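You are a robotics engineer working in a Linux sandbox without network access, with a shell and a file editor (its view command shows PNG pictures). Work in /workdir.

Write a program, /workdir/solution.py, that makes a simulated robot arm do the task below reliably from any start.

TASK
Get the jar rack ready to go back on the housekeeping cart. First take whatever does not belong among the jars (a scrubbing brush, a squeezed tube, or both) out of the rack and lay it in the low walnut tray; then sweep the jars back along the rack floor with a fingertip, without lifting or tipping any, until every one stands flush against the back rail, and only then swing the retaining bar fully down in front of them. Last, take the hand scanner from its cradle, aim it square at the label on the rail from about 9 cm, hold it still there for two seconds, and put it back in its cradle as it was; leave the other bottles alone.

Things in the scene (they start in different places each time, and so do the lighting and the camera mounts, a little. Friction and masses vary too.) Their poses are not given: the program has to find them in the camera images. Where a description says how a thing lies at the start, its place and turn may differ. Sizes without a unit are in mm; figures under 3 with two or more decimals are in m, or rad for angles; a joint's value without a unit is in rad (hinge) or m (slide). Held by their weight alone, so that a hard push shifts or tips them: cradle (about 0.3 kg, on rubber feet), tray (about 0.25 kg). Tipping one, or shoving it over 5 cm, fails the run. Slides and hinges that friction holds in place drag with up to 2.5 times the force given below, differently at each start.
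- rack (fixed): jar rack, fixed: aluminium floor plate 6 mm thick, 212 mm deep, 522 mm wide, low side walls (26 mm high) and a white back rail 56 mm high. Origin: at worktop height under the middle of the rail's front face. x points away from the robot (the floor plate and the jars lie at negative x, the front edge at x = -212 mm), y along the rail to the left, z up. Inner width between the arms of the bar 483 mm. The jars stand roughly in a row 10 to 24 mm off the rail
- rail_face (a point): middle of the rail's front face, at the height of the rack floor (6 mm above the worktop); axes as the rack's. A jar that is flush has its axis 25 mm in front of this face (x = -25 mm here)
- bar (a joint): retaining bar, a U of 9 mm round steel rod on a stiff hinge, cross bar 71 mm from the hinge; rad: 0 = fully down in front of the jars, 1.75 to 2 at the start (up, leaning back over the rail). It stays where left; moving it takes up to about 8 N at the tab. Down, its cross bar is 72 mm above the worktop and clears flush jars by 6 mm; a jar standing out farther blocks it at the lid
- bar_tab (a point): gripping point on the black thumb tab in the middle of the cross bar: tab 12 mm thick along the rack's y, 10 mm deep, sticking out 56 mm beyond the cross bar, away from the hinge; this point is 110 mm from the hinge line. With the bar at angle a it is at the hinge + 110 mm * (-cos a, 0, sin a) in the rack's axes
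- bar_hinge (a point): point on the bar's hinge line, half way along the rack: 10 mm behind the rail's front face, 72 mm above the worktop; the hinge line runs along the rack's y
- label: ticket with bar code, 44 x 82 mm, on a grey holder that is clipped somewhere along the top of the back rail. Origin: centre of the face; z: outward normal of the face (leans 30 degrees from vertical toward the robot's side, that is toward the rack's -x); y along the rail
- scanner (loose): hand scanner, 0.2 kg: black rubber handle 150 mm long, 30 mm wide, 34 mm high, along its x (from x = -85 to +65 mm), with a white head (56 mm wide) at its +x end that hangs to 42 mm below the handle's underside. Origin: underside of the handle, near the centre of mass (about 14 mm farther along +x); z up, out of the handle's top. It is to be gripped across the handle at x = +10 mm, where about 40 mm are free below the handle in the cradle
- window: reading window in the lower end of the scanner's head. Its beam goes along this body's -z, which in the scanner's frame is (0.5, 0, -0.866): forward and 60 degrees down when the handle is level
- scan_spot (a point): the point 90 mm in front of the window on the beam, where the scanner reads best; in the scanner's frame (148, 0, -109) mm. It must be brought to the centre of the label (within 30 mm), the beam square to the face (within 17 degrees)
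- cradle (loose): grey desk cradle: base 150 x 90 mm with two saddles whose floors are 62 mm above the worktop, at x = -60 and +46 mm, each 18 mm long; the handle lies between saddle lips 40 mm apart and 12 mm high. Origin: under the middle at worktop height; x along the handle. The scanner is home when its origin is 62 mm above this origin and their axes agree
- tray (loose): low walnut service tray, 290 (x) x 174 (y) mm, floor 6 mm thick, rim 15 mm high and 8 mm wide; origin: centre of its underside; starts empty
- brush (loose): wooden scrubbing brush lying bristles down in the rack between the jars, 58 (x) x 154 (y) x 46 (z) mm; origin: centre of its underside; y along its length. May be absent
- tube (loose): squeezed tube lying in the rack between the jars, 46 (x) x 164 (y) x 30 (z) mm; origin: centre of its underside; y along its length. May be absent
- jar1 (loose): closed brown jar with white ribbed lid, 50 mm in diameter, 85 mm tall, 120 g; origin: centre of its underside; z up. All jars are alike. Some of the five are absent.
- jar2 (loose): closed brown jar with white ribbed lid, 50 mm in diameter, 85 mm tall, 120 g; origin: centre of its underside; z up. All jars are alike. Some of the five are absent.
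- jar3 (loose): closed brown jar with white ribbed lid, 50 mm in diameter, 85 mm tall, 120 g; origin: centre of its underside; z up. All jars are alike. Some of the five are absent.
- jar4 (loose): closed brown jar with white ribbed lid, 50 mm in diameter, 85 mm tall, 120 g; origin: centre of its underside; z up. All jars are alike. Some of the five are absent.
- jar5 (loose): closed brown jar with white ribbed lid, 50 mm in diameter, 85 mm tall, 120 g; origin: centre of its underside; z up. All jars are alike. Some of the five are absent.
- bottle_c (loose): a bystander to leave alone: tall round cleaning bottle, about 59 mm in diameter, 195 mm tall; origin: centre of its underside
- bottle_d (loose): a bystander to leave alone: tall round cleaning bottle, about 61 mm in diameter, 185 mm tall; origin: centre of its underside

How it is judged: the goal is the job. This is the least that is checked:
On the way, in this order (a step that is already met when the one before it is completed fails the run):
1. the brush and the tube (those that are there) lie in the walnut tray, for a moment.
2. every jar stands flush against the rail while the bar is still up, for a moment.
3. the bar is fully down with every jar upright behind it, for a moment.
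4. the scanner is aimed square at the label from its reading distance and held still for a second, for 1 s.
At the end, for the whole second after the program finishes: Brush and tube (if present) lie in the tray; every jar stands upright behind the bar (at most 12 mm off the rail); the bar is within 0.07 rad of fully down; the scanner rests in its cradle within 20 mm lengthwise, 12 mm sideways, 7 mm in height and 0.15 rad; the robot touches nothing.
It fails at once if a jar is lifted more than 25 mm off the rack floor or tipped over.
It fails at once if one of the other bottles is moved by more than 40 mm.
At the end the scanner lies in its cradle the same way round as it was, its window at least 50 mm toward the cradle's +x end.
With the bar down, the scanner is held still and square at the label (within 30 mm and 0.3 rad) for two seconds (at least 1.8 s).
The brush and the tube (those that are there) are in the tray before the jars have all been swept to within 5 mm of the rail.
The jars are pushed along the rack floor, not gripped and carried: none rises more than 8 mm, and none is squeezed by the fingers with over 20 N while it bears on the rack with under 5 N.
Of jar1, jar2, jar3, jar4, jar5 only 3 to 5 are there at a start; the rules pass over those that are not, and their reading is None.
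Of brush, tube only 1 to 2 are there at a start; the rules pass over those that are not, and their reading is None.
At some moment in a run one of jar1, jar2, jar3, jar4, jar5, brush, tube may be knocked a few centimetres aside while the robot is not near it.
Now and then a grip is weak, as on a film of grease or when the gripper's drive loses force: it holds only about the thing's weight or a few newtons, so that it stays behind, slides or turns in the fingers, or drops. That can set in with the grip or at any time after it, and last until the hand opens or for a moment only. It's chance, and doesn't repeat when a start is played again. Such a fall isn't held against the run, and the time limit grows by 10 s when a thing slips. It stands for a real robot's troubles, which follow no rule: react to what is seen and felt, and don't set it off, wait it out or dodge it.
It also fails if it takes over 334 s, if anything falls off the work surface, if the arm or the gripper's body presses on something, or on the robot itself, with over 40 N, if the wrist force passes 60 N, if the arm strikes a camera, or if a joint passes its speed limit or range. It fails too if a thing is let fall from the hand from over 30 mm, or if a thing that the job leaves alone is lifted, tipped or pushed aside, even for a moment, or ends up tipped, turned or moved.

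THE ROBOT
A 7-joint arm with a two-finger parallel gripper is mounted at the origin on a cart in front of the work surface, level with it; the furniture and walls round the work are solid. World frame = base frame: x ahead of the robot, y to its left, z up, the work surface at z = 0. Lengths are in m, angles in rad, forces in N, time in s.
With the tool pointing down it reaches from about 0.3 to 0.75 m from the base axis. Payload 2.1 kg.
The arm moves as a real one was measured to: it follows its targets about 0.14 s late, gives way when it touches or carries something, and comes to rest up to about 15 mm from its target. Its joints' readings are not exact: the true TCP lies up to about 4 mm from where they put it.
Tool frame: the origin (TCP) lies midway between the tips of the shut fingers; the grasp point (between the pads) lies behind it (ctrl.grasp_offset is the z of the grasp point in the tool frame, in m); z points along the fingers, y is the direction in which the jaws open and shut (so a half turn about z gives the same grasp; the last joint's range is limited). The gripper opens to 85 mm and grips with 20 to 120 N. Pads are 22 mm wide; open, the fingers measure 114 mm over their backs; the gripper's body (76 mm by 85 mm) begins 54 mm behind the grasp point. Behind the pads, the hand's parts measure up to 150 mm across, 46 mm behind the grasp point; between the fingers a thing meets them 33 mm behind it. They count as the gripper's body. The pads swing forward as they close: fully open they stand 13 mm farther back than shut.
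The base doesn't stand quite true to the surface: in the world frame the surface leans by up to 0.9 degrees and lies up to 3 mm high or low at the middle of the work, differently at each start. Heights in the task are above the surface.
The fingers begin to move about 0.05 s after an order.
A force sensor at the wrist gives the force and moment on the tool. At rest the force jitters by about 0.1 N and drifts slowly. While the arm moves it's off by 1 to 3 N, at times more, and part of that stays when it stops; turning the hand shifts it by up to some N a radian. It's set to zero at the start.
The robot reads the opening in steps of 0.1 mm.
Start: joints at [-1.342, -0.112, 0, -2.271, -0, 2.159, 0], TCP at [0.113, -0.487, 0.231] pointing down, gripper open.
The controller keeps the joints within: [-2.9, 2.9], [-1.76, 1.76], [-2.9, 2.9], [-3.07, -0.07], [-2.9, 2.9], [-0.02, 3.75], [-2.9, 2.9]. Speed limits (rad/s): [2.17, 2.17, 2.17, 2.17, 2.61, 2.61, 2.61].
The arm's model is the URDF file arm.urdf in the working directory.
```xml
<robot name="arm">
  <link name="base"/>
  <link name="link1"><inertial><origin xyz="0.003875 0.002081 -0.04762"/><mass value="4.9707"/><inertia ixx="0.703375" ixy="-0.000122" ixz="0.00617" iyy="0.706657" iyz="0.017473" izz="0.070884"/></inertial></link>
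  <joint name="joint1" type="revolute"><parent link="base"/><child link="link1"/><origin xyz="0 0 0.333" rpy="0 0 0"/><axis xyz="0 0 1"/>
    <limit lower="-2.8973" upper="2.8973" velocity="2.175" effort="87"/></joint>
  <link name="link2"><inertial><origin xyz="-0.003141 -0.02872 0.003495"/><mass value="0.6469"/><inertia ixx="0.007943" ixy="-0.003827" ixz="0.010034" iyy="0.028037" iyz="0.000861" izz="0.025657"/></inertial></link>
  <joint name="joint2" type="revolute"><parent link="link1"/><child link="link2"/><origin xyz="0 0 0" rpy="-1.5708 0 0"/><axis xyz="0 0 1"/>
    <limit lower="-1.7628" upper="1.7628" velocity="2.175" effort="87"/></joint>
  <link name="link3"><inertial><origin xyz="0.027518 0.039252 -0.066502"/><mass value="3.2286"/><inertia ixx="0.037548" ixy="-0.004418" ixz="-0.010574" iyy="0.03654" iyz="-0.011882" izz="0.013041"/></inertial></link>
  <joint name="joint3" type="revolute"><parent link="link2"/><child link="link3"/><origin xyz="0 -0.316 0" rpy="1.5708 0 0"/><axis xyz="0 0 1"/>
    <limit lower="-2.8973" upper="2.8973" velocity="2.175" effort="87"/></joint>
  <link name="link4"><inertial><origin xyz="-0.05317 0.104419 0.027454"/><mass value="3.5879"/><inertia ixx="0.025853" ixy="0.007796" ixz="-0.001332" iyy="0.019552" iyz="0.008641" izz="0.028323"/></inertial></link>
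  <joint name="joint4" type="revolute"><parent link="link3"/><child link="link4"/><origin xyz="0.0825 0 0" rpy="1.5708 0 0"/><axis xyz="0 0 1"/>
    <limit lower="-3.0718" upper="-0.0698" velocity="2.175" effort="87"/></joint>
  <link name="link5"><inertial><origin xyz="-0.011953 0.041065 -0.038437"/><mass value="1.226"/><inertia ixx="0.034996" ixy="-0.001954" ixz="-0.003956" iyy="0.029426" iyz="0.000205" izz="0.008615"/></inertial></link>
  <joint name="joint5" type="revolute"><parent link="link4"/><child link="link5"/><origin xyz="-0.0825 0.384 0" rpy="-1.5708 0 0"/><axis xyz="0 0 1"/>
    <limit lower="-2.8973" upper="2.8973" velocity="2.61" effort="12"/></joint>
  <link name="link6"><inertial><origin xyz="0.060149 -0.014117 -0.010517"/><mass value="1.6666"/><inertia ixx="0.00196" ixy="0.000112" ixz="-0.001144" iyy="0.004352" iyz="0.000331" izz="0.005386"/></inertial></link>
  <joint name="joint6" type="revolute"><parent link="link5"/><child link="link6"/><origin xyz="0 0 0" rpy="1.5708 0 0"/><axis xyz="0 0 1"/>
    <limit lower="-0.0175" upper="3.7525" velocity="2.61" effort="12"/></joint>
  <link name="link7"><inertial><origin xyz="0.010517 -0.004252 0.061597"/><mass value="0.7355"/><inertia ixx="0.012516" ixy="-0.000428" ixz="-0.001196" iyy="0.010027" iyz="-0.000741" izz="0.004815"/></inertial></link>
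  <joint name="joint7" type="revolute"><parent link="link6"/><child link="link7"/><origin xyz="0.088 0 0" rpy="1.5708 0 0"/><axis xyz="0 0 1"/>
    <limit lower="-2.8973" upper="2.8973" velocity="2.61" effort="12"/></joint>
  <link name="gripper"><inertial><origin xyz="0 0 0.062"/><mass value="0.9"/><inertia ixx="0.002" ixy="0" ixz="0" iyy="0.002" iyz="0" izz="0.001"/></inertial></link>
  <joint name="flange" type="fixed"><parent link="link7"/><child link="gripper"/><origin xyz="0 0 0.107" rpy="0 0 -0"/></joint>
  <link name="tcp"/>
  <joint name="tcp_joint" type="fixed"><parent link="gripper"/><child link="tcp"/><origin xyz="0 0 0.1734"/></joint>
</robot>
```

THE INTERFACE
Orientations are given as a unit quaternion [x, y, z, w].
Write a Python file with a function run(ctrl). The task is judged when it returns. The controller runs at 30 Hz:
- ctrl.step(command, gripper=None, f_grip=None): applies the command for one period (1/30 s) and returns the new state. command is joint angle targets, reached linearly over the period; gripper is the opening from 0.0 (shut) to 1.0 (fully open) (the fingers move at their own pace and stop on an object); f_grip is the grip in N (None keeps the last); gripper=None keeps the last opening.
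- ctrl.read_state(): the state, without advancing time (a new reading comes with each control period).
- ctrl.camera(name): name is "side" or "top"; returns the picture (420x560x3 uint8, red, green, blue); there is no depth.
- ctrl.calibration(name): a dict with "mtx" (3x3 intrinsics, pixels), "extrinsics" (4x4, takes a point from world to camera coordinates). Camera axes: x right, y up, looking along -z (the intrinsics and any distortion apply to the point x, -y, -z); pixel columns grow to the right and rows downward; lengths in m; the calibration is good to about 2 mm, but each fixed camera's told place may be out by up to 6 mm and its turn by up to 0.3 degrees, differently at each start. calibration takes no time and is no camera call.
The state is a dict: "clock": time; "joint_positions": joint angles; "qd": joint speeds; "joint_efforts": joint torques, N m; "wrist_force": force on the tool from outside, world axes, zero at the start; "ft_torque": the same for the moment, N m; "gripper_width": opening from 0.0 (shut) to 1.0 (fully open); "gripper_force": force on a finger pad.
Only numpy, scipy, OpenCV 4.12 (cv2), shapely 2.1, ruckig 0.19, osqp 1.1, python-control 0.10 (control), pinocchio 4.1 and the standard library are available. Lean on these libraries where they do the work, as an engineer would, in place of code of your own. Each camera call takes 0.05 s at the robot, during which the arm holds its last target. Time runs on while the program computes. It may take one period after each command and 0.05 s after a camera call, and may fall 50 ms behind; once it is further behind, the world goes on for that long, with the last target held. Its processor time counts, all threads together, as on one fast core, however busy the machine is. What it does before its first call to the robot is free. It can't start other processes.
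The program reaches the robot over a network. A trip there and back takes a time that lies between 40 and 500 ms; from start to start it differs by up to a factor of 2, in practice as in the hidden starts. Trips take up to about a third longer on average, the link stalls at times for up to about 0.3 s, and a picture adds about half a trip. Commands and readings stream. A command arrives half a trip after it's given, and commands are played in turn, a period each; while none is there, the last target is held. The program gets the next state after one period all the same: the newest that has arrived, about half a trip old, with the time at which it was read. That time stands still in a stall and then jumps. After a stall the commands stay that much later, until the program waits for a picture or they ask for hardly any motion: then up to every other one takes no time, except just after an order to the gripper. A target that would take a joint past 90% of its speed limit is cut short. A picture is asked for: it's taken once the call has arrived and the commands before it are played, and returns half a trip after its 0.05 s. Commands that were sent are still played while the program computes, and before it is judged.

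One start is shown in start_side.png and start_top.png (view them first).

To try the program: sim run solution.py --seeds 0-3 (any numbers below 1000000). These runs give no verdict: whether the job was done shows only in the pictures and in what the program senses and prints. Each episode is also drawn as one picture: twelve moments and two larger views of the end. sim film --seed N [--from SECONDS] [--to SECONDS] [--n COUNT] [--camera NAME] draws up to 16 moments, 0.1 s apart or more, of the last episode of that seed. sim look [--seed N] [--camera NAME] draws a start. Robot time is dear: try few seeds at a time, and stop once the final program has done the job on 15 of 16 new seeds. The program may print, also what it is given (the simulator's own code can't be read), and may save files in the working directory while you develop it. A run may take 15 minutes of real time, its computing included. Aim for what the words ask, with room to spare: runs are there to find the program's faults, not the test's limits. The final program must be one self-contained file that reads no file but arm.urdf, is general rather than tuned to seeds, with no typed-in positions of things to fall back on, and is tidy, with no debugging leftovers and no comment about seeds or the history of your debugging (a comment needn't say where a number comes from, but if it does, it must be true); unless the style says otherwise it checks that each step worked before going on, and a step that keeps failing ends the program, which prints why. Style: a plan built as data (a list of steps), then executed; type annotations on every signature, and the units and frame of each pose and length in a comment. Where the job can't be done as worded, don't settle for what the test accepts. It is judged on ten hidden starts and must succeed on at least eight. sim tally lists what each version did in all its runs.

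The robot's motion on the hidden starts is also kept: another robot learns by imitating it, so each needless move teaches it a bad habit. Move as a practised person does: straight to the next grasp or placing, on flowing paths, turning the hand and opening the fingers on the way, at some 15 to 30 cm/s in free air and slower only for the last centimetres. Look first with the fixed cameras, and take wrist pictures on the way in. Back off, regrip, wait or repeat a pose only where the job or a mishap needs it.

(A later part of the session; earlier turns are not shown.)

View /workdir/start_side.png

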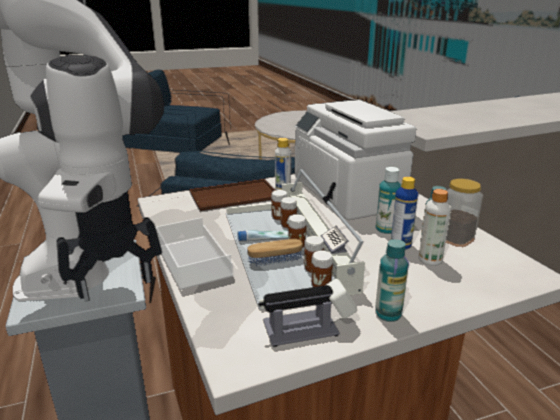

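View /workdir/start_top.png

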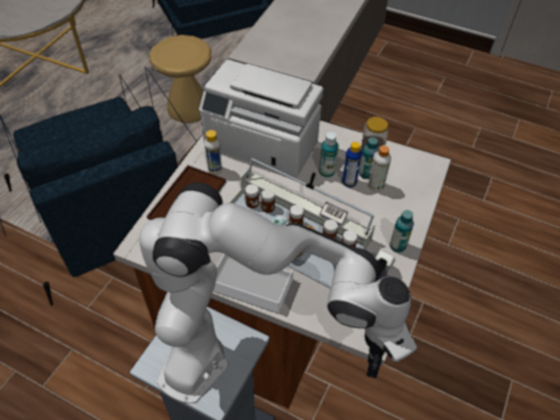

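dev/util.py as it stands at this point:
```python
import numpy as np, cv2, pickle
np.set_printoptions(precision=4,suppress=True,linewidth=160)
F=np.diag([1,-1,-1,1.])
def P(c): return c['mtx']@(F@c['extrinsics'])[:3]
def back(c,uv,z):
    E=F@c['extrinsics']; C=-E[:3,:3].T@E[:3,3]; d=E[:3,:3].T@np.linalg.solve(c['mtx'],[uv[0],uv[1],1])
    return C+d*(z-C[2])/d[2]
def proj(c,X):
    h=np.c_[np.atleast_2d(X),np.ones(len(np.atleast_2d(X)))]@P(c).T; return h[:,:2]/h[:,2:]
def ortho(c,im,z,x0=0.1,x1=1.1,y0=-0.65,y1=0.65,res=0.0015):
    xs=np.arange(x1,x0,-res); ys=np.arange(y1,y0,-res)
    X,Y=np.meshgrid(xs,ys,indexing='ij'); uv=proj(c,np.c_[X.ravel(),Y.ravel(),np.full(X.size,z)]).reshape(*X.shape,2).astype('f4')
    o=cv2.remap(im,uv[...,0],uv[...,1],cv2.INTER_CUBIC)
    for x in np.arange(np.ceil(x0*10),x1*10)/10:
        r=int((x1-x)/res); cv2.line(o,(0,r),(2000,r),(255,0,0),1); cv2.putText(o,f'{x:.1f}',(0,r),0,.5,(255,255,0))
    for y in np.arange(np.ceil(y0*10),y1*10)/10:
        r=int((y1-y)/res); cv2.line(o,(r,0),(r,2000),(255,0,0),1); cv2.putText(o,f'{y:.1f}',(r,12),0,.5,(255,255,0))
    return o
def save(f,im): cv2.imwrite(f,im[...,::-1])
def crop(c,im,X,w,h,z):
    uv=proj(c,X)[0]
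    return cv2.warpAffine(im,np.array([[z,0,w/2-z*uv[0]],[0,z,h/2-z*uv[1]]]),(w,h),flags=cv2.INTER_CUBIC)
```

```bash
mkdir -p /workdir/dev/src; cd /workdir/dev/src; cat > a_head.py <<'E'
"""Make the jar rack ready for the cart: clear it, sweep the jars, lower the bar, scan the label.

Conventions: lengths in m, angles in rad, forces in N, times in s. A pose is a 4x4 matrix that
takes points from the frame it describes to its parent frame; "world" is the robot's base frame.

Layout: geometry and shape models, vision (one scene estimate, refined by every look), the arm
(smooth paths and a servo), the skills, and at the end the plan: a list of steps, executed in turn.
"""
from __future__ import annotations

from collections import deque
from dataclasses import dataclass, field
from typing import Any, Callable, Iterable, Sequence

import cv2
import numpy as np
import pinocchio as pin
from scipy.ndimage import gaussian_filter1d
from scipy.spatial.transform import Rotation, Slerp

Array = np.ndarray
Vector = Sequence[float] | Array

DT = 1 / 30  # s, control period
CAMERAS = ("side", "top")

# Lengths in m, each in the frame of the thing it belongs to.
RACK_DEPTH, RACK_HALF_WIDTH, RACK_FLOOR, RAIL_HEIGHT = 0.212, 0.261, 0.006, 0.056
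HINGE = (0.010, 0.0, 0.072)  # rack frame
CROSS_BAR, TAB_GRIP = 0.071, 0.110  # from the hinge line
LABEL_SEAT = (0.014, 0.0, 0.080)  # rack frame; the label's y varies
JAR_RADIUS, JAR_HEIGHT = 0.025, 0.085
TRAY_SIZE, TRAY_FLOOR, TRAY_RIM = (0.290, 0.174, 0.015), 0.006, 0.008
SADDLE_HEIGHT = 0.062
SCAN_SPOT = (0.148, 0.0, -0.109)  # scanner frame
FULL_OPENING = 0.085


class StepFailed(Exception):
    """A step did not work; the message says why."""


# ------------------------------------------------------------------------------------ geometry

def pose(xyz: Vector = (0, 0, 0), yaw: float = 0.0, pitch: float = 0.0, roll: float = 0.0) -> Array:
    """Pose at xyz (m, parent frame), turned about z, then the new y, then the new x (rad)."""
    out = np.eye(4)
    out[:3, :3], out[:3, 3] = pin.rpy.rpyToMatrix(float(roll), float(pitch), float(yaw)), xyz
    return out


def inverse(frame: Array) -> Array:
    """The parent frame's pose in `frame`."""
    return np.linalg.inv(frame)


def apply(frame: Array, points: Vector) -> Array:
    """Points (m) given in `frame`, expressed in its parent frame."""
    return np.asarray(points) @ frame[:3, :3].T + frame[:3, 3]


def shifted(frame: Array, offset: Vector) -> Array:
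    """`frame` moved by offset (m, parent axes)."""
    return pose(offset) @ frame


def heading(frame: Array) -> float:
    """Direction of the frame's x axis about the parent's z (rad)."""
    return float(np.arctan2(frame[1, 0], frame[0, 0]))


def ramp(x: Array | float, zero: float, one: float) -> Array:
    """0 at x = zero, 1 at x = one, linear between and level beyond."""
    return np.clip((x - zero) / (one - zero), 0, 1)


def grid(*axes: Vector) -> Array:
    """All combinations of the axes' values, one per row."""
    return np.stack(np.meshgrid(*axes, indexing="ij"), -1).reshape(-1, len(axes))


def span(half: float, step: float) -> Array:
    """Values from -half to +half, about `step` apart, 0 among them."""
    return np.linspace(-half, half, 2 * round(half / step) + 1)


class Kinematics:
    """The arm's model; poses are in the world frame, joint angles in rad."""

    def __init__(self) -> None:
        self.model = pin.buildModelFromUrdf("arm.urdf")
        self.data = self.model.createData()
        self.tcp, self.flange = self.model.getFrameId("tcp"), self.model.getFrameId("gripper")

    def tool(self, q: Array) -> Array:
        """Pose of the tool frame."""
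        pin.framesForwardKinematics(self.model, self.data, q)
        return self.data.oMf[self.tcp].homogeneous.copy()

    def links(self, q: Array) -> list[Array]:
        """Poses of link1 to link7."""
        pin.forwardKinematics(self.model, self.data, q)
        return [self.data.oMi[i].homogeneous.copy() for i in range(1, 8)]

    def jacobian(self, q: Array, frame: int) -> Array:
        """Velocity of a frame (m/s, rad/s; world axes) per joint speed."""
        return pin.computeFrameJacobian(self.model, self.data, q, frame, pin.LOCAL_WORLD_ALIGNED)

    def solve(self, target: Array, q: Array, rounds: int = 3) -> Array:
        """Joint angles near q that put the tool at `target`, with the elbow kept upright."""
        for _ in range(rounds):
            now = self.tool(q)
            error = np.r_[target[:3, 3] - now[:3, 3], pin.log3(target[:3, :3] @ now[:3, :3].T), -q[2]]
            jac = np.vstack([self.jacobian(q, self.tcp), np.eye(7)[2]])
            q = q + np.linalg.solve(jac.T @ jac + 1e-5 * np.eye(7), jac.T @ error)
        return q


E
cat > b_shapes.py <<'E'
# -------------------------------------------------------------------------------- shape models

@dataclass(frozen=True)
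class Part:
    """A convex piece of a thing: the hull of `points` (m, in the thing's frame).

    `look` names how its outline shows in a picture (see `looks_of`); None: it only hides what is
    behind it. With `edge`, only the side from the first point to the second is looked for.
    """
    points: Array
    look: str | None = None
    edge: bool = False


def box(x: Vector, y: Vector, z: Vector, bevel: float = 0.0) -> Array:
    """Corners of a box with the given ranges (m), its edges cut back by `bevel` (m)."""
    ranges = np.array([x, y, z], float)
    if not bevel:
        return grid(*ranges)
    inner = ranges + [bevel, -bevel]
    return np.vstack([grid(*np.where(np.arange(3)[:, None] == k, ranges, inner)) for k in range(3)])


def oval(half_x: float, half_y: float, heights: Vector, squareness: float = 2.0) -> Array:
    """Points of an upright prism whose section is a superellipse (m)."""
    turn = np.linspace(0, 2 * np.pi, 24, endpoint=False)
    unit = np.c_[np.cos(turn), np.sin(turn)]
    ring = np.sign(unit) * np.abs(unit) ** (2 / squareness) * [half_x, half_y]
    return np.vstack([np.c_[ring, np.full(len(ring), z)] for z in heights])


def capsule(a: Vector, b: Vector, radius: float) -> Array:
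    """Points of a capsule from a to b (m)."""
    ball = np.delete(grid(*[(-1, 0, 1)] * 3), 13, axis=0)
    ball = radius * ball / np.linalg.norm(ball, axis=1, keepdims=True)
    return np.vstack([ball + a, ball + b])


def finger_swing(opening: float) -> float:
    """How far the finger links have swung in (rad) at an opening (m)."""
    return float(np.arctan2(0.037, 0.044) - np.arcsin((0.037 - (FULL_OPENING - opening) / 2) / 0.0575))


def hand_parts(opening: float) -> list[Part]:
    """The gripper at an opening (m), in the tool frame."""
    def link(joints: Iterable[Vector], half_width: float, radius: float) -> Array:
        disc = oval(radius, radius, [0])[::3, :2]
        return np.array([(x, *(j + d)) for j in joints for d in disc for x in (-half_width, half_width)])

    swing = pose(yaw=finger_swing(opening))[:2, :2]
    knuckle, driver = np.array([0.0132, -0.1017]), np.array([0.0306, -0.1077])  # (y, z) of the pivots
    root, elbow = knuckle + swing @ (0.037, 0.044), driver + swing @ (0.0315, -0.0041)
    heel, base = root + (0.018, -0.0065), (0.0, *root)
    finger = [box((-0.011, 0.011), (-0.0077, -0.001), (0.007, 0.0445)) + base,
              np.vstack([box((-0.0075, 0.0075), (-0.002, 0.007), (0, 0)),
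                         box((-0.0075, 0.0075), (-0.002, 0.004), (0.042, 0.042))]) + base,
              link([root, heel], 0.0135, 0.006), link([heel, elbow], 0.0135, 0.006),
              link([elbow, driver], 0.010, 0.006), link([knuckle, root], 0.0195, 0.006)]
    body = [oval(0.0375, 0.0375, (-0.173, -0.128)), box((-0.031, 0.031), (-0.042, 0.042), (-0.135, -0.089), 0.008)]
    return ([Part(p * (1, side, 1), "black") for p in finger for side in (1, -1)] + [Part(p, "black") for p in body]
            + [Part(box((0.03, 0.095), (-0.05, 0.05), (-0.19, -0.145)))])


# Capsules round the arm: link number, two ends (m, link frame), radius (m).
ARM_HULL = [(1, (0, 0, -0.33), (0, 0, 0), 0.075), (2, (0, 0, -0.06), (0, 0, 0.06), 0.075),
            (2, (0, 0, 0), (0, -0.25, 0), 0.07), (3, (0, 0, -0.08), (0.0825, 0.04, 0), 0.07),
            (4, (0, 0, -0.055), (0, 0, 0.055), 0.07), (4, (0, 0, 0.04), (-0.0825, 0.12, 0), 0.07),
            (5, (0, 0, -0.26), (0, 0.02, -0.19), 0.065), (5, (0, 0.06, -0.2), (0, 0.085, 0), 0.04),
            (5, (0, 0.075, 0), (0, 0, 0), 0.06), (6, (0, 0, 0), (0.088, 0, 0), 0.06),
            (7, (0, 0, -0.04), (0, 0, 0.07), 0.055)]

LENGTHWISE = pose(pitch=np.pi / 2)  # lays a prism's axis along x
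SHAPES: dict[str, list[Part]] = {
    "rack": [Part(np.array([(0, -0.24, RAIL_HEIGHT), (0, 0.24, RAIL_HEIGHT), (0.02, 0, RAIL_HEIGHT)]), "light", True),
             Part(np.array([(-RACK_DEPTH, -0.25, 0.003), (-RACK_DEPTH, 0.25, 0.003), (-0.2, 0, 0.003)]), "line", True)],
    # Frame: on the hinge, the tab along -x.
    "bar": [Part(box((-0.127, -CROSS_BAR), (-0.006, 0.006), (-0.005, 0.005), 0.002), "black"),
            Part(box((-CROSS_BAR - 0.006, -CROSS_BAR + 0.006), (-0.018, 0.018), (-0.006, 0.006), 0.003), "black")],
    "label": [Part(box((-0.022, 0.022), (-0.041, 0.041), (0, 0)), "light"),
              Part(box((-0.011, 0.013), (-0.030, 0.030), (0.001, 0.001)), "dark")],
    "jar": [Part(oval(JAR_RADIUS, JAR_RADIUS, (0.002, 0.062)), "brown"),
            Part(oval(0.0235, 0.0235, (0.066, JAR_HEIGHT - 0.001)), "lid"),
            Part(oval(0.023, 0.023, [JAR_HEIGHT]), "light")],
    # Brush and tube: x along the length here, the tube's cap at -x.
    "brush": [Part(oval(0.076, 0.026, (0.027, 0.045), 2.8), "wood"), Part(oval(0.07, 0.024, (0, 0.024), 2.8))],
    "tube": [Part(apply(LENGTHWISE, oval(0.0145, 0.0145, (-0.082, -0.058))) + (0, 0, 0.015), "blue"),
             Part(np.vstack([apply(LENGTHWISE, oval(0.015, 0.015, [-0.056])) + (0, 0, 0.015),
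                             box((0.082, 0.082), (-0.023, 0.023), (0.012, 0.016))]), "teal")],
    "tray": [Part(box((-0.145, 0.145), (-0.087, 0.087), (0, TRAY_SIZE[2])), "walnut")],
    "cradle": [Part(box((-0.075, 0.075), (-0.045, 0.045), (0.002, 0.009)), "dark"),
               *(Part(box((x - 0.009, x + 0.009), (-0.024, 0.024), (0.009, 0.07)), "dark") for x in (-0.060, 0.046))],
    "scanner": [Part(box((-0.085, 0.065), (-0.015, 0.015), (0, 0.034), 0.004), "black"),
                Part(apply(pose((0.085, 0, 0), pitch=-np.pi / 6), box((-0.018, 0.018), (-0.028, 0.028), (-0.038, 0.032), 0.004)))],
}


E
cat > c_vision.py <<'E'
# -------------------------------------------------------------------------------------- vision

@dataclass(frozen=True)
class Look:
    """How an outline shows: `tone` is higher inside it by about `contrast`, and the optional
    maps (0 to 1) say which pixels may lie just inside and just outside it."""
    tone: Array
    contrast: float
    inside: Array | None = None
    outside: Array | None = None
    ridge: bool = False  # a thin line, higher than both its sides


def looks_of(picture: Array, white: Array) -> dict[str, Look]:
    """The looks of the scene's materials in a picture, given the worktop's colour in it."""
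    red, green, blue = cv2.split(cv2.GaussianBlur(picture.astype(np.float32) / white, (0, 0), 0.6))
    light = (red + green + blue) / 3
    warm, yellow, level = red - green, green - blue, light + 0.15
    hue = yellow / np.maximum(warm, 1e-3)
    brown = ramp(warm / level, 0.04, 0.11) * ramp(hue, 1.0, 0.75)
    wood = ramp(yellow / level, 0.06, 0.13) * ramp(hue, 0.65, 0.9) * ramp(warm / level, 0.03, 0.07)
    black = ramp(light, 0.6, 0.2) * ramp(np.abs(red - blue), 0.14, 0.07)
    pale = ramp(light, 0.3, 0.45) * (1 - brown)
    return {"black": Look(-light, 0.25, black), "dark": Look(-light, 0.25), "light": Look(light, 0.25),
            "line": Look(-light, 0.08, ridge=True), "brown": Look(-light, 0.2, brown),
            "lid": Look(light, 0.2, None, brown), "walnut": Look(-light, 0.2, brown, pale),
            "wood": Look(yellow, 0.08, wood), "blue": Look(blue - red, 0.1, ramp((blue - red) / level, 0.12, 0.3)),
            "teal": Look(green - red, 0.05, ramp(light, 0.2, 0.35))}


def sample(image: Array, pixels: Array) -> Array:
    """An image's values at a 2-D array of (column, row) positions."""
    return cv2.remap(image, pixels.astype(np.float32), None, cv2.INTER_LINEAR, borderMode=cv2.BORDER_REPLICATE)


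def response(look: Look, pixels: Array, normals: Array, reach: float) -> tuple[Array, Array]:
    """Step in tone across an outline (in units of the look's contrast) measured `reach` pixels to
    either side, and how well the colours there agree with the look (0 to 1)."""
    agree = np.ones(pixels.shape[:2], np.float32)
    if look.ridge:
        sides = np.maximum(sample(look.tone, pixels - 2 * normals), sample(look.tone, pixels + 2 * normals))
        return (sample(look.tone, pixels) - sides) / look.contrast, agree
    step = sample(look.tone, pixels - reach * normals) - sample(look.tone, pixels + reach * normals)
    for gate, side in ((look.inside, -1.5), (look.outside, 1.5)):
        if gate is not None:
            agree *= sample(gate, pixels + side * normals)
    return step / look.contrast, agree


@dataclass(eq=False)
class Body:
    """A frame in the scene estimate, with the parts fixed in it."""
    index: int  # its place in the covariance
    parent: Body | None = None
    local: Array = field(default_factory=pose)  # pose in the parent's frame (None: world)
    parts: Sequence[Part] = ()

    @property
    def world(self) -> Array:
        """Pose in the world frame."""
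        return self.local if self.parent is None else self.parent.world @ self.local

    @property
    def slot(self) -> slice:
        """Where its shift (m) and turn (rad), in its own axes, are in the covariance."""
        return slice(6 * self.index, 6 * self.index + 6)


@dataclass
class View:
    """One picture, ready for fitting."""
    camera: Body  # x right, y down, z ahead
    intrinsics: Array  # pixels
    looks: dict[str, Look]
    arm: Sequence[Array]  # hulls round the arm (m, world)

    def project(self, points: Array) -> tuple[Array, Array]:
        """Pixel positions and depths (m) of world points (m)."""
        rays = apply(inverse(self.camera.world), points) @ self.intrinsics.T
        return rays[..., :2] / rays[..., 2:], rays[..., 2]


@dataclass
class Outline:
    """Points on the visible outline of one part in one view."""
    view: View
    body: Body
    look: Look
    points: Array  # m, the body's frame
    normals: Array  # outward, in the picture


class Scene:
    """A joint estimate of where everything is, the cameras included (an iterated Kalman filter).

    The hand is fitted like any other thing, which ties the cameras to the arm's own readings.
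    """
    SIZE = 6 * 20
    SPACING = 2.5  # pixels between outline points
    PART_WEIGHT = 12.0  # errors along one outline are alike, so it counts as this many points at most

    def __init__(self) -> None:
        self.bodies: dict[str, Body] = {}
        self.covariance = np.zeros((self.SIZE, self.SIZE))

    def put(self, name: str, parent: Body | None, local: Array, spread: Vector, parts: Sequence[Part] = ()) -> Body:
        """Enter a body, or start it afresh; `spread`: standard deviations (m, rad) in its own axes."""
        body = self.bodies.setdefault(name, Body(len(self.bodies)))
        body.parent, body.local, body.parts = parent, local, parts
        self.covariance[body.slot, :] = self.covariance[:, body.slot] = 0
        self.covariance[body.slot, body.slot] = np.diag(np.square(spread))
        return body

    def cover(self, view: View, bodies: Iterable[Body]) -> tuple[Array, Array, list[tuple[Body | None, Part, Array]]]:
        """Which part is foremost in each pixel (-1: none), each part's depth (m), and the parts
        with their points' pixel positions."""
        pieces = [(None, Part(hull), *view.project(hull)) for hull in view.arm]
        for body in bodies:
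            world = body.world
            pieces += [(body, part, *view.project(apply(world, part.points))) for part in body.parts]
        depths = np.array([depth.max() for *_, depth in pieces] + [np.inf])
        foremost = np.full(view.looks["dark"].tone.shape, -1, np.int16)
        for k in np.argsort(-depths[:-1]):
            if not pieces[k][1].edge:
                cv2.fillConvexPoly(foremost, cv2.convexHull((pieces[k][2] * 16).astype(np.int32)), int(k), shift=4)
        return foremost, depths, [piece[:3] for piece in pieces]

    @staticmethod
    def lookup(foremost: Array, pixels: Array) -> Array:
        """The foremost part at pixel positions."""
        at = np.rint(pixels).astype(int)
        return foremost[at[..., 1].clip(0, foremost.shape[0] - 1), at[..., 0].clip(0, foremost.shape[1] - 1)]

    def outlines(self, view: View, wanted: Sequence[Body], present: Iterable[Body], spacing: float) -> list[Outline]:
        """The outlines of the `wanted` bodies, less what the `present` bodies and the arm hide."""
        foremost, depths, pieces = self.cover(view, present)
        found = []
        for k, (body, part, pixels) in enumerate(pieces):
            if part.look is None or body not in wanted:
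                continue
            order = np.array([0, 1]) if part.edge else cv2.convexHull(pixels.astype(np.float32), returnPoints=False)[:, 0]
            order = order if part.edge else np.r_[order, order[0]]
            sides = np.diff(pixels[order], axis=0)
            lengths = np.linalg.norm(sides, axis=1) + 1e-9
            along = np.r_[0, np.cumsum(lengths)]
            stops = np.arange(spacing / 2, along[-1], spacing * (2 if part.edge else 1))
            side = np.searchsorted(along, stops) - 1
            share = ((stops - along[side]) / lengths[side])[:, None]
            at = pixels[order[side]] + share * sides[side]
            normals = sides[side] @ [[0, -1], [1, 0]] / lengths[side, None]
            normals *= np.sign(np.sum(normals * (at - pixels.mean(0)), axis=1, keepdims=True))
            hides = (depths < depths[k]) | np.array([b is body and p.look == part.look for b, p, _ in pieces] + [False])
            hides[k] = False
            seen = ~hides[self.lookup(foremost, at + 1.5 * normals)] & ~hides[self.lookup(foremost, at - normals)]
            seen &= np.all((at > 6) & (at < np.array(foremost.shape[::-1]) - 6), axis=1)
            if seen.any():
                points = (1 - share) * part.points[order[side]] + share * part.points[order[side + 1]]
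                found.append(Outline(view, body, view.looks[part.look], points[seen], normals[seen]))
        return found

    def scores(self, views: Sequence[View], body: Body, places: Array, turns: Sequence[Array]) -> Array:
        """How well the pictures show `body` (0 to 1) for each turn (a pose) and each place (m),
        both in its parent's frame. What is hidden counts as weak evidence."""
        others = [b for b in self.bodies.values() if b is not body]
        start, parent = body.local, body.parent.world
        middle = places.mean(0)
        offsets = (places - middle) @ parent[:3, :3].T
        out = np.zeros((len(turns), len(places)))
        for view in views:
            foremost, depths, _ = self.cover(view, others)
            bare = View(view.camera, view.intrinsics, view.looks, ())
            for row, turn in zip(out, turns):
                body.local = shifted(turn, middle)
                total, count = 0.0, 0
                for line in self.outlines(bare, [body], [body], 2 * self.SPACING):
                    pixels, depth = view.project(apply(body.world, line.points) + offsets[:, None])
                    step, agree = response(line.look, pixels, line.normals, 2.0)
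                    hidden = depths[self.lookup(foremost, pixels)] < depth + 0.02
                    total = total + np.where(hidden, 0.15, step.clip(0, 1) * agree).sum(1)
                    count += len(line.points)
                row += total / max(count, 1) / len(views)
        body.local = start
        return out

    def search(self, views: Sequence[View], body: Body, places: Array, turns: Sequence[Array]) -> float:
        """Move `body` to the best of the places and turns (see `scores`); returns its score."""
        scores = self.scores(views, body, places, turns)
        turn, place = np.unravel_index(scores.argmax(), scores.shape)
        body.local = shifted(turns[turn], places[place])
        return float(scores.max())

    def sensitivity(self, body: Body | None, points: Array, directions: Array) -> Array:
        """How far world points (m) fixed in `body` move along world directions, per state."""
        rows = np.zeros((len(points), self.SIZE))
        while body is not None:
            world = body.world
            rows[:, body.slot] = np.hstack([directions @ world[:3, :3],
                                            np.cross(points - world[:3, 3], directions) @ world[:3, :3]])
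            body = body.parent
        return rows

    def nudge(self, change: Array) -> None:
        """Apply a change of the state."""
        for body in self.bodies.values():
            body.local = body.local @ pin.exp6(change[body.slot]).homogeneous

    def misfit(self, line: Outline, reach: float) -> tuple[Array, Array, Array]:
        """Rows of sensitivity, distances (pixels) to the edges found within `reach` pixels, weights."""
        view, points = line.view, apply(line.body.world, line.points)
        pixels, depth = view.project(points)
        offsets = span(reach + 0.5, 0.5)
        normals = line.normals[:, None]
        step, agree = response(line.look, pixels[:, None] + offsets[:, None] * normals, normals, 1.0)
        left, mid, right = step[:, :-2], step[:, 1:-1], step[:, 2:]
        quality = np.where((mid >= left) & (mid > right), np.sqrt(mid.clip(0, 2)) * agree[:, 1:-1], 0)
        best = np.arange(len(points)), (quality * np.exp(-0.5 * (offsets[1:-1] / reach) ** 2)).argmax(1)
        bend = np.minimum(left[best] - 2 * mid[best] + right[best], -1e-6)
        distance = offsets[1:-1][best[1]] + (0.25 * (left[best] - right[best]) / bend).clip(-0.5, 0.5)
        weight = ramp(quality[best], 0.3, 0.8)
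        weight *= min(1.0, self.PART_WEIGHT / max(weight.sum(), 1e-6))
        rays = np.c_[line.normals, -np.sum(line.normals * pixels, axis=1)] @ view.intrinsics / depth[:, None]
        directions = rays @ view.camera.world[:3, :3].T
        rows = self.sensitivity(line.body, points, directions) - self.sensitivity(view.camera, points, directions)
        return rows, distance, weight

    def fit(self, views: Sequence[View], wanted: Sequence[Body], reaches: Vector = (3, 2, 1.5), keep: bool = True) -> None:
        """Bring the outlines of the `wanted` bodies onto the edges in the pictures, in one round per
        reach (pixels). With keep=False the evidence is not counted, so it can be used again."""
        moved, gain = np.zeros(self.SIZE), self.covariance
        for reach in reaches:
            lines = [line for view in views for line in self.outlines(view, wanted, self.bodies.values(), self.SPACING)]
            if not lines:
                return
            rows, distance, weight = (np.concatenate(x) for x in zip(*(self.misfit(line, reach) for line in lines)))
            change = np.zeros(self.SIZE)
            for scale in (reach, reach / 2, reach / 3):
                weighted = rows.T * weight / (1 + ((distance - rows @ change) / scale) ** 2)
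                information = weighted @ rows
                gain = np.linalg.solve(np.eye(self.SIZE) + self.covariance @ information, self.covariance)
                change = gain @ (weighted @ distance + information @ moved) - moved
            self.nudge(change)
            moved += change
        if keep:
            self.covariance = (gain + gain.T) / 2

    def touch(self, body: Body, point: Array, normal: Array, gap: float, spread: float) -> None:
        """Take in that `body`'s surface at `point` (m, world) was felt `gap` (m) farther along
        `normal` (world) than expected, give or take `spread` (m)."""
        row = self.sensitivity(body, point[None], normal[None])[0]
        gain = self.covariance @ row / (row @ self.covariance @ row + spread ** 2)
        self.nudge(gain * gap)
        self.covariance -= np.outer(gain, row @ self.covariance)


E
cat > d_eyes.py <<'E'
class Eyes:
    """Finds the things of this job in the pictures and keeps them in a `Scene`."""
    FREE = (0.02, 0.02, 0, 0, 0, 0.3)  # spread (m, rad) of a thing that stands on a known surface
    REACH = grid(np.arange(0.25, 0.8, 0.008), np.arange(-0.55, 0.55, 0.008), [0])  # m, worktop frame

    def __init__(self, ctrl: Any, kinematics: Kinematics) -> None:
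        self.ctrl, self.kinematics, self.scene = ctrl, kinematics, Scene()
        self.intrinsics: dict[str, Array] = {}
        self.white: dict[str, Array] = {}
        self.views: list[View] = []
        self.jars: list[Body] = []
        for name in CAMERAS:
            told = ctrl.calibration(name)
            self.intrinsics[name] = np.asarray(told["mtx"])
            mount = inverse(np.diag([1.0, -1, -1, 1]) @ told["extrinsics"])
            self.scene.put(name, None, mount, [0.003] * 3 + [0.0025] * 3)
        # The worktop's frame is the world's but for a small lean and rise.
        pivot = np.array([0.5, 0, 0])  # m, world: the middle of the arm's reach
        lean = self.scene.put("lean", None, pose(pivot), (0, 0, 0.002, 0.008, 0.008, 0))
        self.worktop = self.scene.put("worktop", lean, pose(-pivot), np.zeros(6))

    def __getitem__(self, name: str) -> Body:
        return self.scene.bodies[name]

    def capture(self, cameras: Sequence[str] = CAMERAS) -> None:
        """Take new pictures, and enter the hand where the joints say it is."""
        pictures = {name: self.ctrl.camera(name) for name in cameras}
        state = self.ctrl.read_state()
        q = np.asarray(state["joint_positions"])
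        self.scene.put("hand", None, self.kinematics.tool(q), [0.0012] * 3 + [0.003] * 3,
                       hand_parts(min(state["gripper_width"], 1.0) * FULL_OPENING))
        links = self.kinematics.links(q)
        arm = [apply(links[number - 1], capsule(a, b, radius)) for number, a, b, radius in ARM_HULL]
        self.views = []
        for name, picture in pictures.items():
            view = View(self[name], self.intrinsics[name], {}, arm)
            if name not in self.white:
                colours = sample(picture, view.project(self.REACH[None])[0])[0].astype(np.float32)
                rank = np.argsort(colours.sum(1))
                self.white[name] = colours[rank[int(0.75 * len(rank)):int(0.95 * len(rank))]].mean(0)
            view.looks = looks_of(picture, self.white[name])
            self.views.append(view)

    def locate(self, name: str, parent: Body, places: Array, turns: Sequence[Array], least: float,
               views: Sequence[View] | None = None, spread: Vector = FREE) -> bool:
        """Search for a thing among places (m) and turns in `parent`'s frame; False if nothing
        scores `least`."""
        body = self.scene.put(name, parent, pose(), spread, SHAPES[name])
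        score = self.scene.search(views or self.views, body, places, turns)
        self.log.append((name, round(score, 2)))
        if score < least:
            body.parts = ()
        return score >= least

    def find_rack(self) -> None:
        """Find the rack by the tab of its raised bar and by its long edges, then the label on it."""
        scene, views = self.scene, self.views
        raised = pose(HINGE, pitch=1.87)
        tab = scene.put("bar", self.worktop, pose(), np.zeros(6), SHAPES["bar"])
        rack = scene.put("rack", self.worktop, pose(), self.FREE, SHAPES["rack"])
        places = grid(np.arange(0.45, 0.85, 0.004), np.arange(-0.25, 0.25, 0.005), [0])
        tab_scores, best = scene.scores(views, tab, places, [raised])[0], (0.0, pose())
        for _ in range(3):
            place = places[tab_scores.argmax()]
            score = tab_scores.max() + scene.search(views, rack, place + grid(span(0.018, 0.002), [0], [0]),
                                                    [pose(yaw=yaw) for yaw in span(0.3, 0.015)])
            best = max(best, (score, rack.local), key=lambda entry: entry[0])
            tab_scores[np.linalg.norm(places - place, axis=1) < 0.03] = 0
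            self.log.append(('rack', round(score, 2)))
            if tab_scores.max() + 1 < best[0]:
                break
        if best[0] < 0.6:
            raise StepFailed("the rack is not to be seen")
        rack.local = best[1]
        self.locate("bar", rack, np.array([HINGE]), [pose(pitch=angle) for angle in np.arange(1.7, 2.06, 0.04)], 0,
                    spread=(0, 0, 0, 0, 0.1, 0))
        if not self.locate("label", rack, LABEL_SEAT + grid([0], span(0.22, 0.003), [0]), [pose(pitch=-np.pi / 6)], 0.2,
                           spread=(0.001, 0.01, 0.001, 0, 0, 0)):
            raise StepFailed("the label is not to be seen")

    def find_jars(self) -> None:
        """Find the jars on the rack floor, the plainest first."""
        places = grid(np.arange(-0.19, -0.02, 0.004), span(0.232, 0.004), [RACK_FLOOR])
        for jar in self.jars:
            jar.parts = ()
        self.jars = []
        while len(self.jars) < 5:
            jar = self.scene.put(f"jar{len(self.jars)}", self["rack"], pose(), (0.01, 0.01, 0, 0, 0, 0), SHAPES["jar"])
            score = self.scene.search(self.views, jar, places, [pose()])
            self.log.append(('jar', round(score, 2)))
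            if score < 0.3:
                jar.parts = ()
                break
            self.jars.append(jar)
            places = places[np.linalg.norm(places - jar.local[:3, 3], axis=1) > 1.7 * JAR_RADIUS]

    def find_scanner(self, views: Sequence[View]) -> None:
        """Find the scanner in its cradle."""
        turns = [pose((0, 0, SADDLE_HEIGHT), yaw) for yaw in span(0.6, 0.15)]
        if not self.locate("scanner", self.worktop, self.REACH, turns, 0.25, views):
            raise StepFailed("the scanner is not to be seen")
        cradle = self.scene.put("cradle", self.worktop, shifted(self["scanner"].local, (0, 0, -SADDLE_HEIGHT)),
                                self.FREE, SHAPES["cradle"])
        self.scene.put("scanner", cradle, pose((0, 0, SADDLE_HEIGHT)), (0.002, 0.001, 0, 0, 0, 0.01), SHAPES["scanner"])

    def survey(self) -> None:
        """The first look: find everything."""
        self.log = []
        self.capture()
        scene = self.scene
        scene.fit(self.views, [self["hand"]], (6, 4, 2), keep=False)
        self.find_rack()
        floor = grid(np.arange(-0.19, -0.06, 0.006), span(0.23, 0.006), [RACK_FLOOR])
        self.locate("brush", self["rack"], floor, [pose(yaw=yaw) for yaw in span(0.6, 0.15)], 0.3)
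        self.find_jars()
        self.locate("tube", self["rack"], floor, [pose(yaw=yaw + end) for yaw in span(0.6, 0.15) for end in (0, np.pi)], 0.25)
        self.locate("tray", self.worktop, self.REACH, [pose(yaw=yaw) for yaw in span(0.4, 0.1)], 0.15)
        self.find_scanner(self.views[:1])
        scene.fit(self.views, list(scene.bodies.values()), (4, 3, 2, 1.5, 1.5))


E
cd ..; cat > vis.py <<'E'
import os; os.environ['OMP_NUM_THREADS']=os.environ['OPENBLAS_NUM_THREADS']='1'
import sys,glob,time,types; os.chdir('/workdir'); sys.path.insert(0,'dev')
from util import *
cv2.setNumThreads(1)
def load(upto='z'):
    src=''.join(open(f).read() for f in sorted(glob.glob('dev/src/*.py')) if os.path.basename(f)[0]<=upto)
    open('/tmp/sol_mod.py','w').write(src); m=types.ModuleType('sol'); sys.modules['sol']=m; exec(compile(src,'/tmp/sol_mod.py','exec'),m.__dict__); return m
class Fake:
    def __init__(s,cal,im,st): s.cal,s.im,s.st=cal,im,st
    def calibration(s,n): return s.cal[n]
    def camera(s,n): return s.im[n]
    def read_state(s): return s.st
def overlay(S,e,im,X=(.5,-.02,.05),w=1000,h=700,zs=(3.3,4),arm=False):
    out=[]
    for v in e.views:
        n='side' if v.camera is e['side'] else 'top'; z=zs[n=='top']
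        uv=v.project(np.array([X]))[0][0]; o=np.array([w/2,h/2])-z*uv
        c=cv2.warpAffine(im[n],np.array([[z,0,o[0]],[0,z,o[1]]]),(w,h),flags=cv2.INTER_CUBIC)
        B=list(e.scene.bodies.values())
        for l in e.scene.outlines(v,B,B,2.5):
            _,d,wt=e.scene.misfit(l,1.5); p=v.project(S.apply(l.body.world,l.points))[0]
            for a,nn,dd,ww in zip(p,l.normals,d,wt):
                cv2.circle(c,tuple(((a*z+o)*16).astype(int)),24,(0,255,0) if ww>0 else (255,0,0),-1,cv2.LINE_AA,4)
                if ww>0: cv2.line(c,tuple(((a*z+o)*16).astype(int)),tuple((((a+nn*dd)*z+o)*16).astype(int)),(255,255,0),1,cv2.LINE_AA,4)
        if arm:
            for hh in v.arm: cv2.polylines(c,[cv2.convexHull((v.project(hh)[0]*z+o).astype('i4'))],True,(0,200,255))
        out.append(c)
    return np.hstack(out)
def desc(S,e):
    r=[]
    for k,b in e.scene.bodies.items():
        if k in('rack','tray','cradle','brush','tube') and len(b.parts): r.append(f"{k}({b.local[0,3]*1e3:.0f},{b.local[1,3]*1e3:.0f},{S.heading(b.local):.2f})")
    r.append('jars '+' '.join(f"({j.local[0,3]*1e3:.0f},{j.local[1,3]*1e3:.0f})" for j in sorted(e.jars,key=lambda j:j.local[1,3])))
    r.append(f"label{(e['label'].local[:3,3]*1e3).round()} bar {np.arctan2(e['bar'].local[0,2],e['bar'].local[0,0]):.2f}")
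    return ' '.join(r)
if __name__=='__main__':
    S=load('d'); K=S.Kinematics(); rows=[]
    for s in map(int,sys.argv[1:]):
        cal,im,st=pickle.load(open(f'dev/data/s{s}.pkl','rb')); e=S.Eyes(Fake(cal,im,st),K); t=time.process_time()
        try: e.survey()
        except S.StepFailed as x: print(s,'FAIL',x,e.log); continue
        print(s,round(time.process_time()-t,2),' '.join(f'{a}:{b}' for a,b in e.log)); print('    ',desc(S,e)); rows.append(overlay(S,e,im,arm=True))
    for i in range(0,len(rows),2): save(f'/tmp/v{i//2}.png',np.vstack(rows[i:i+2]))
E
python vis.py 1 10
```

View /tmp/v0.png

```text
1 1.49 rack:1.1 rack:1.0 rack:0.72 bar:0.7 label:0.53 brush:0.71 jar:0.68 jar:0.63 jar:0.5 jar:0.51 jar:0.31 tube:0.33 tray:0.42 scanner:0.54
     rack(654,-9,0.07) brush(-129,62,0.05) tube(-115,49,2.80) tray(409,367,-0.05) cradle(334,-376,0.06) jars (-94,-112) (-47,-47) (-48,129) (-90,164) (-69,213) label[  16. -130.   82.] bar 1.98
10 1.42 rack:1.23 rack:0.82 bar:0.72 label:0.41 brush:0.56 jar:0.74 jar:0.75 jar:0.65 jar:0.5 jar:0.27 tube:0.55 tray:0.39 scanner:0.34
     rack(678,-67,0.01) brush(-131,65,0.07) tube(-143,-66,0.03) tray(451,411,-0.07) cradle(484,-405,-0.08) jars (-72,-187) (-42,-129) (-40,-3) (-74,185) label[ 14. 199.  80.] bar 1.86
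```

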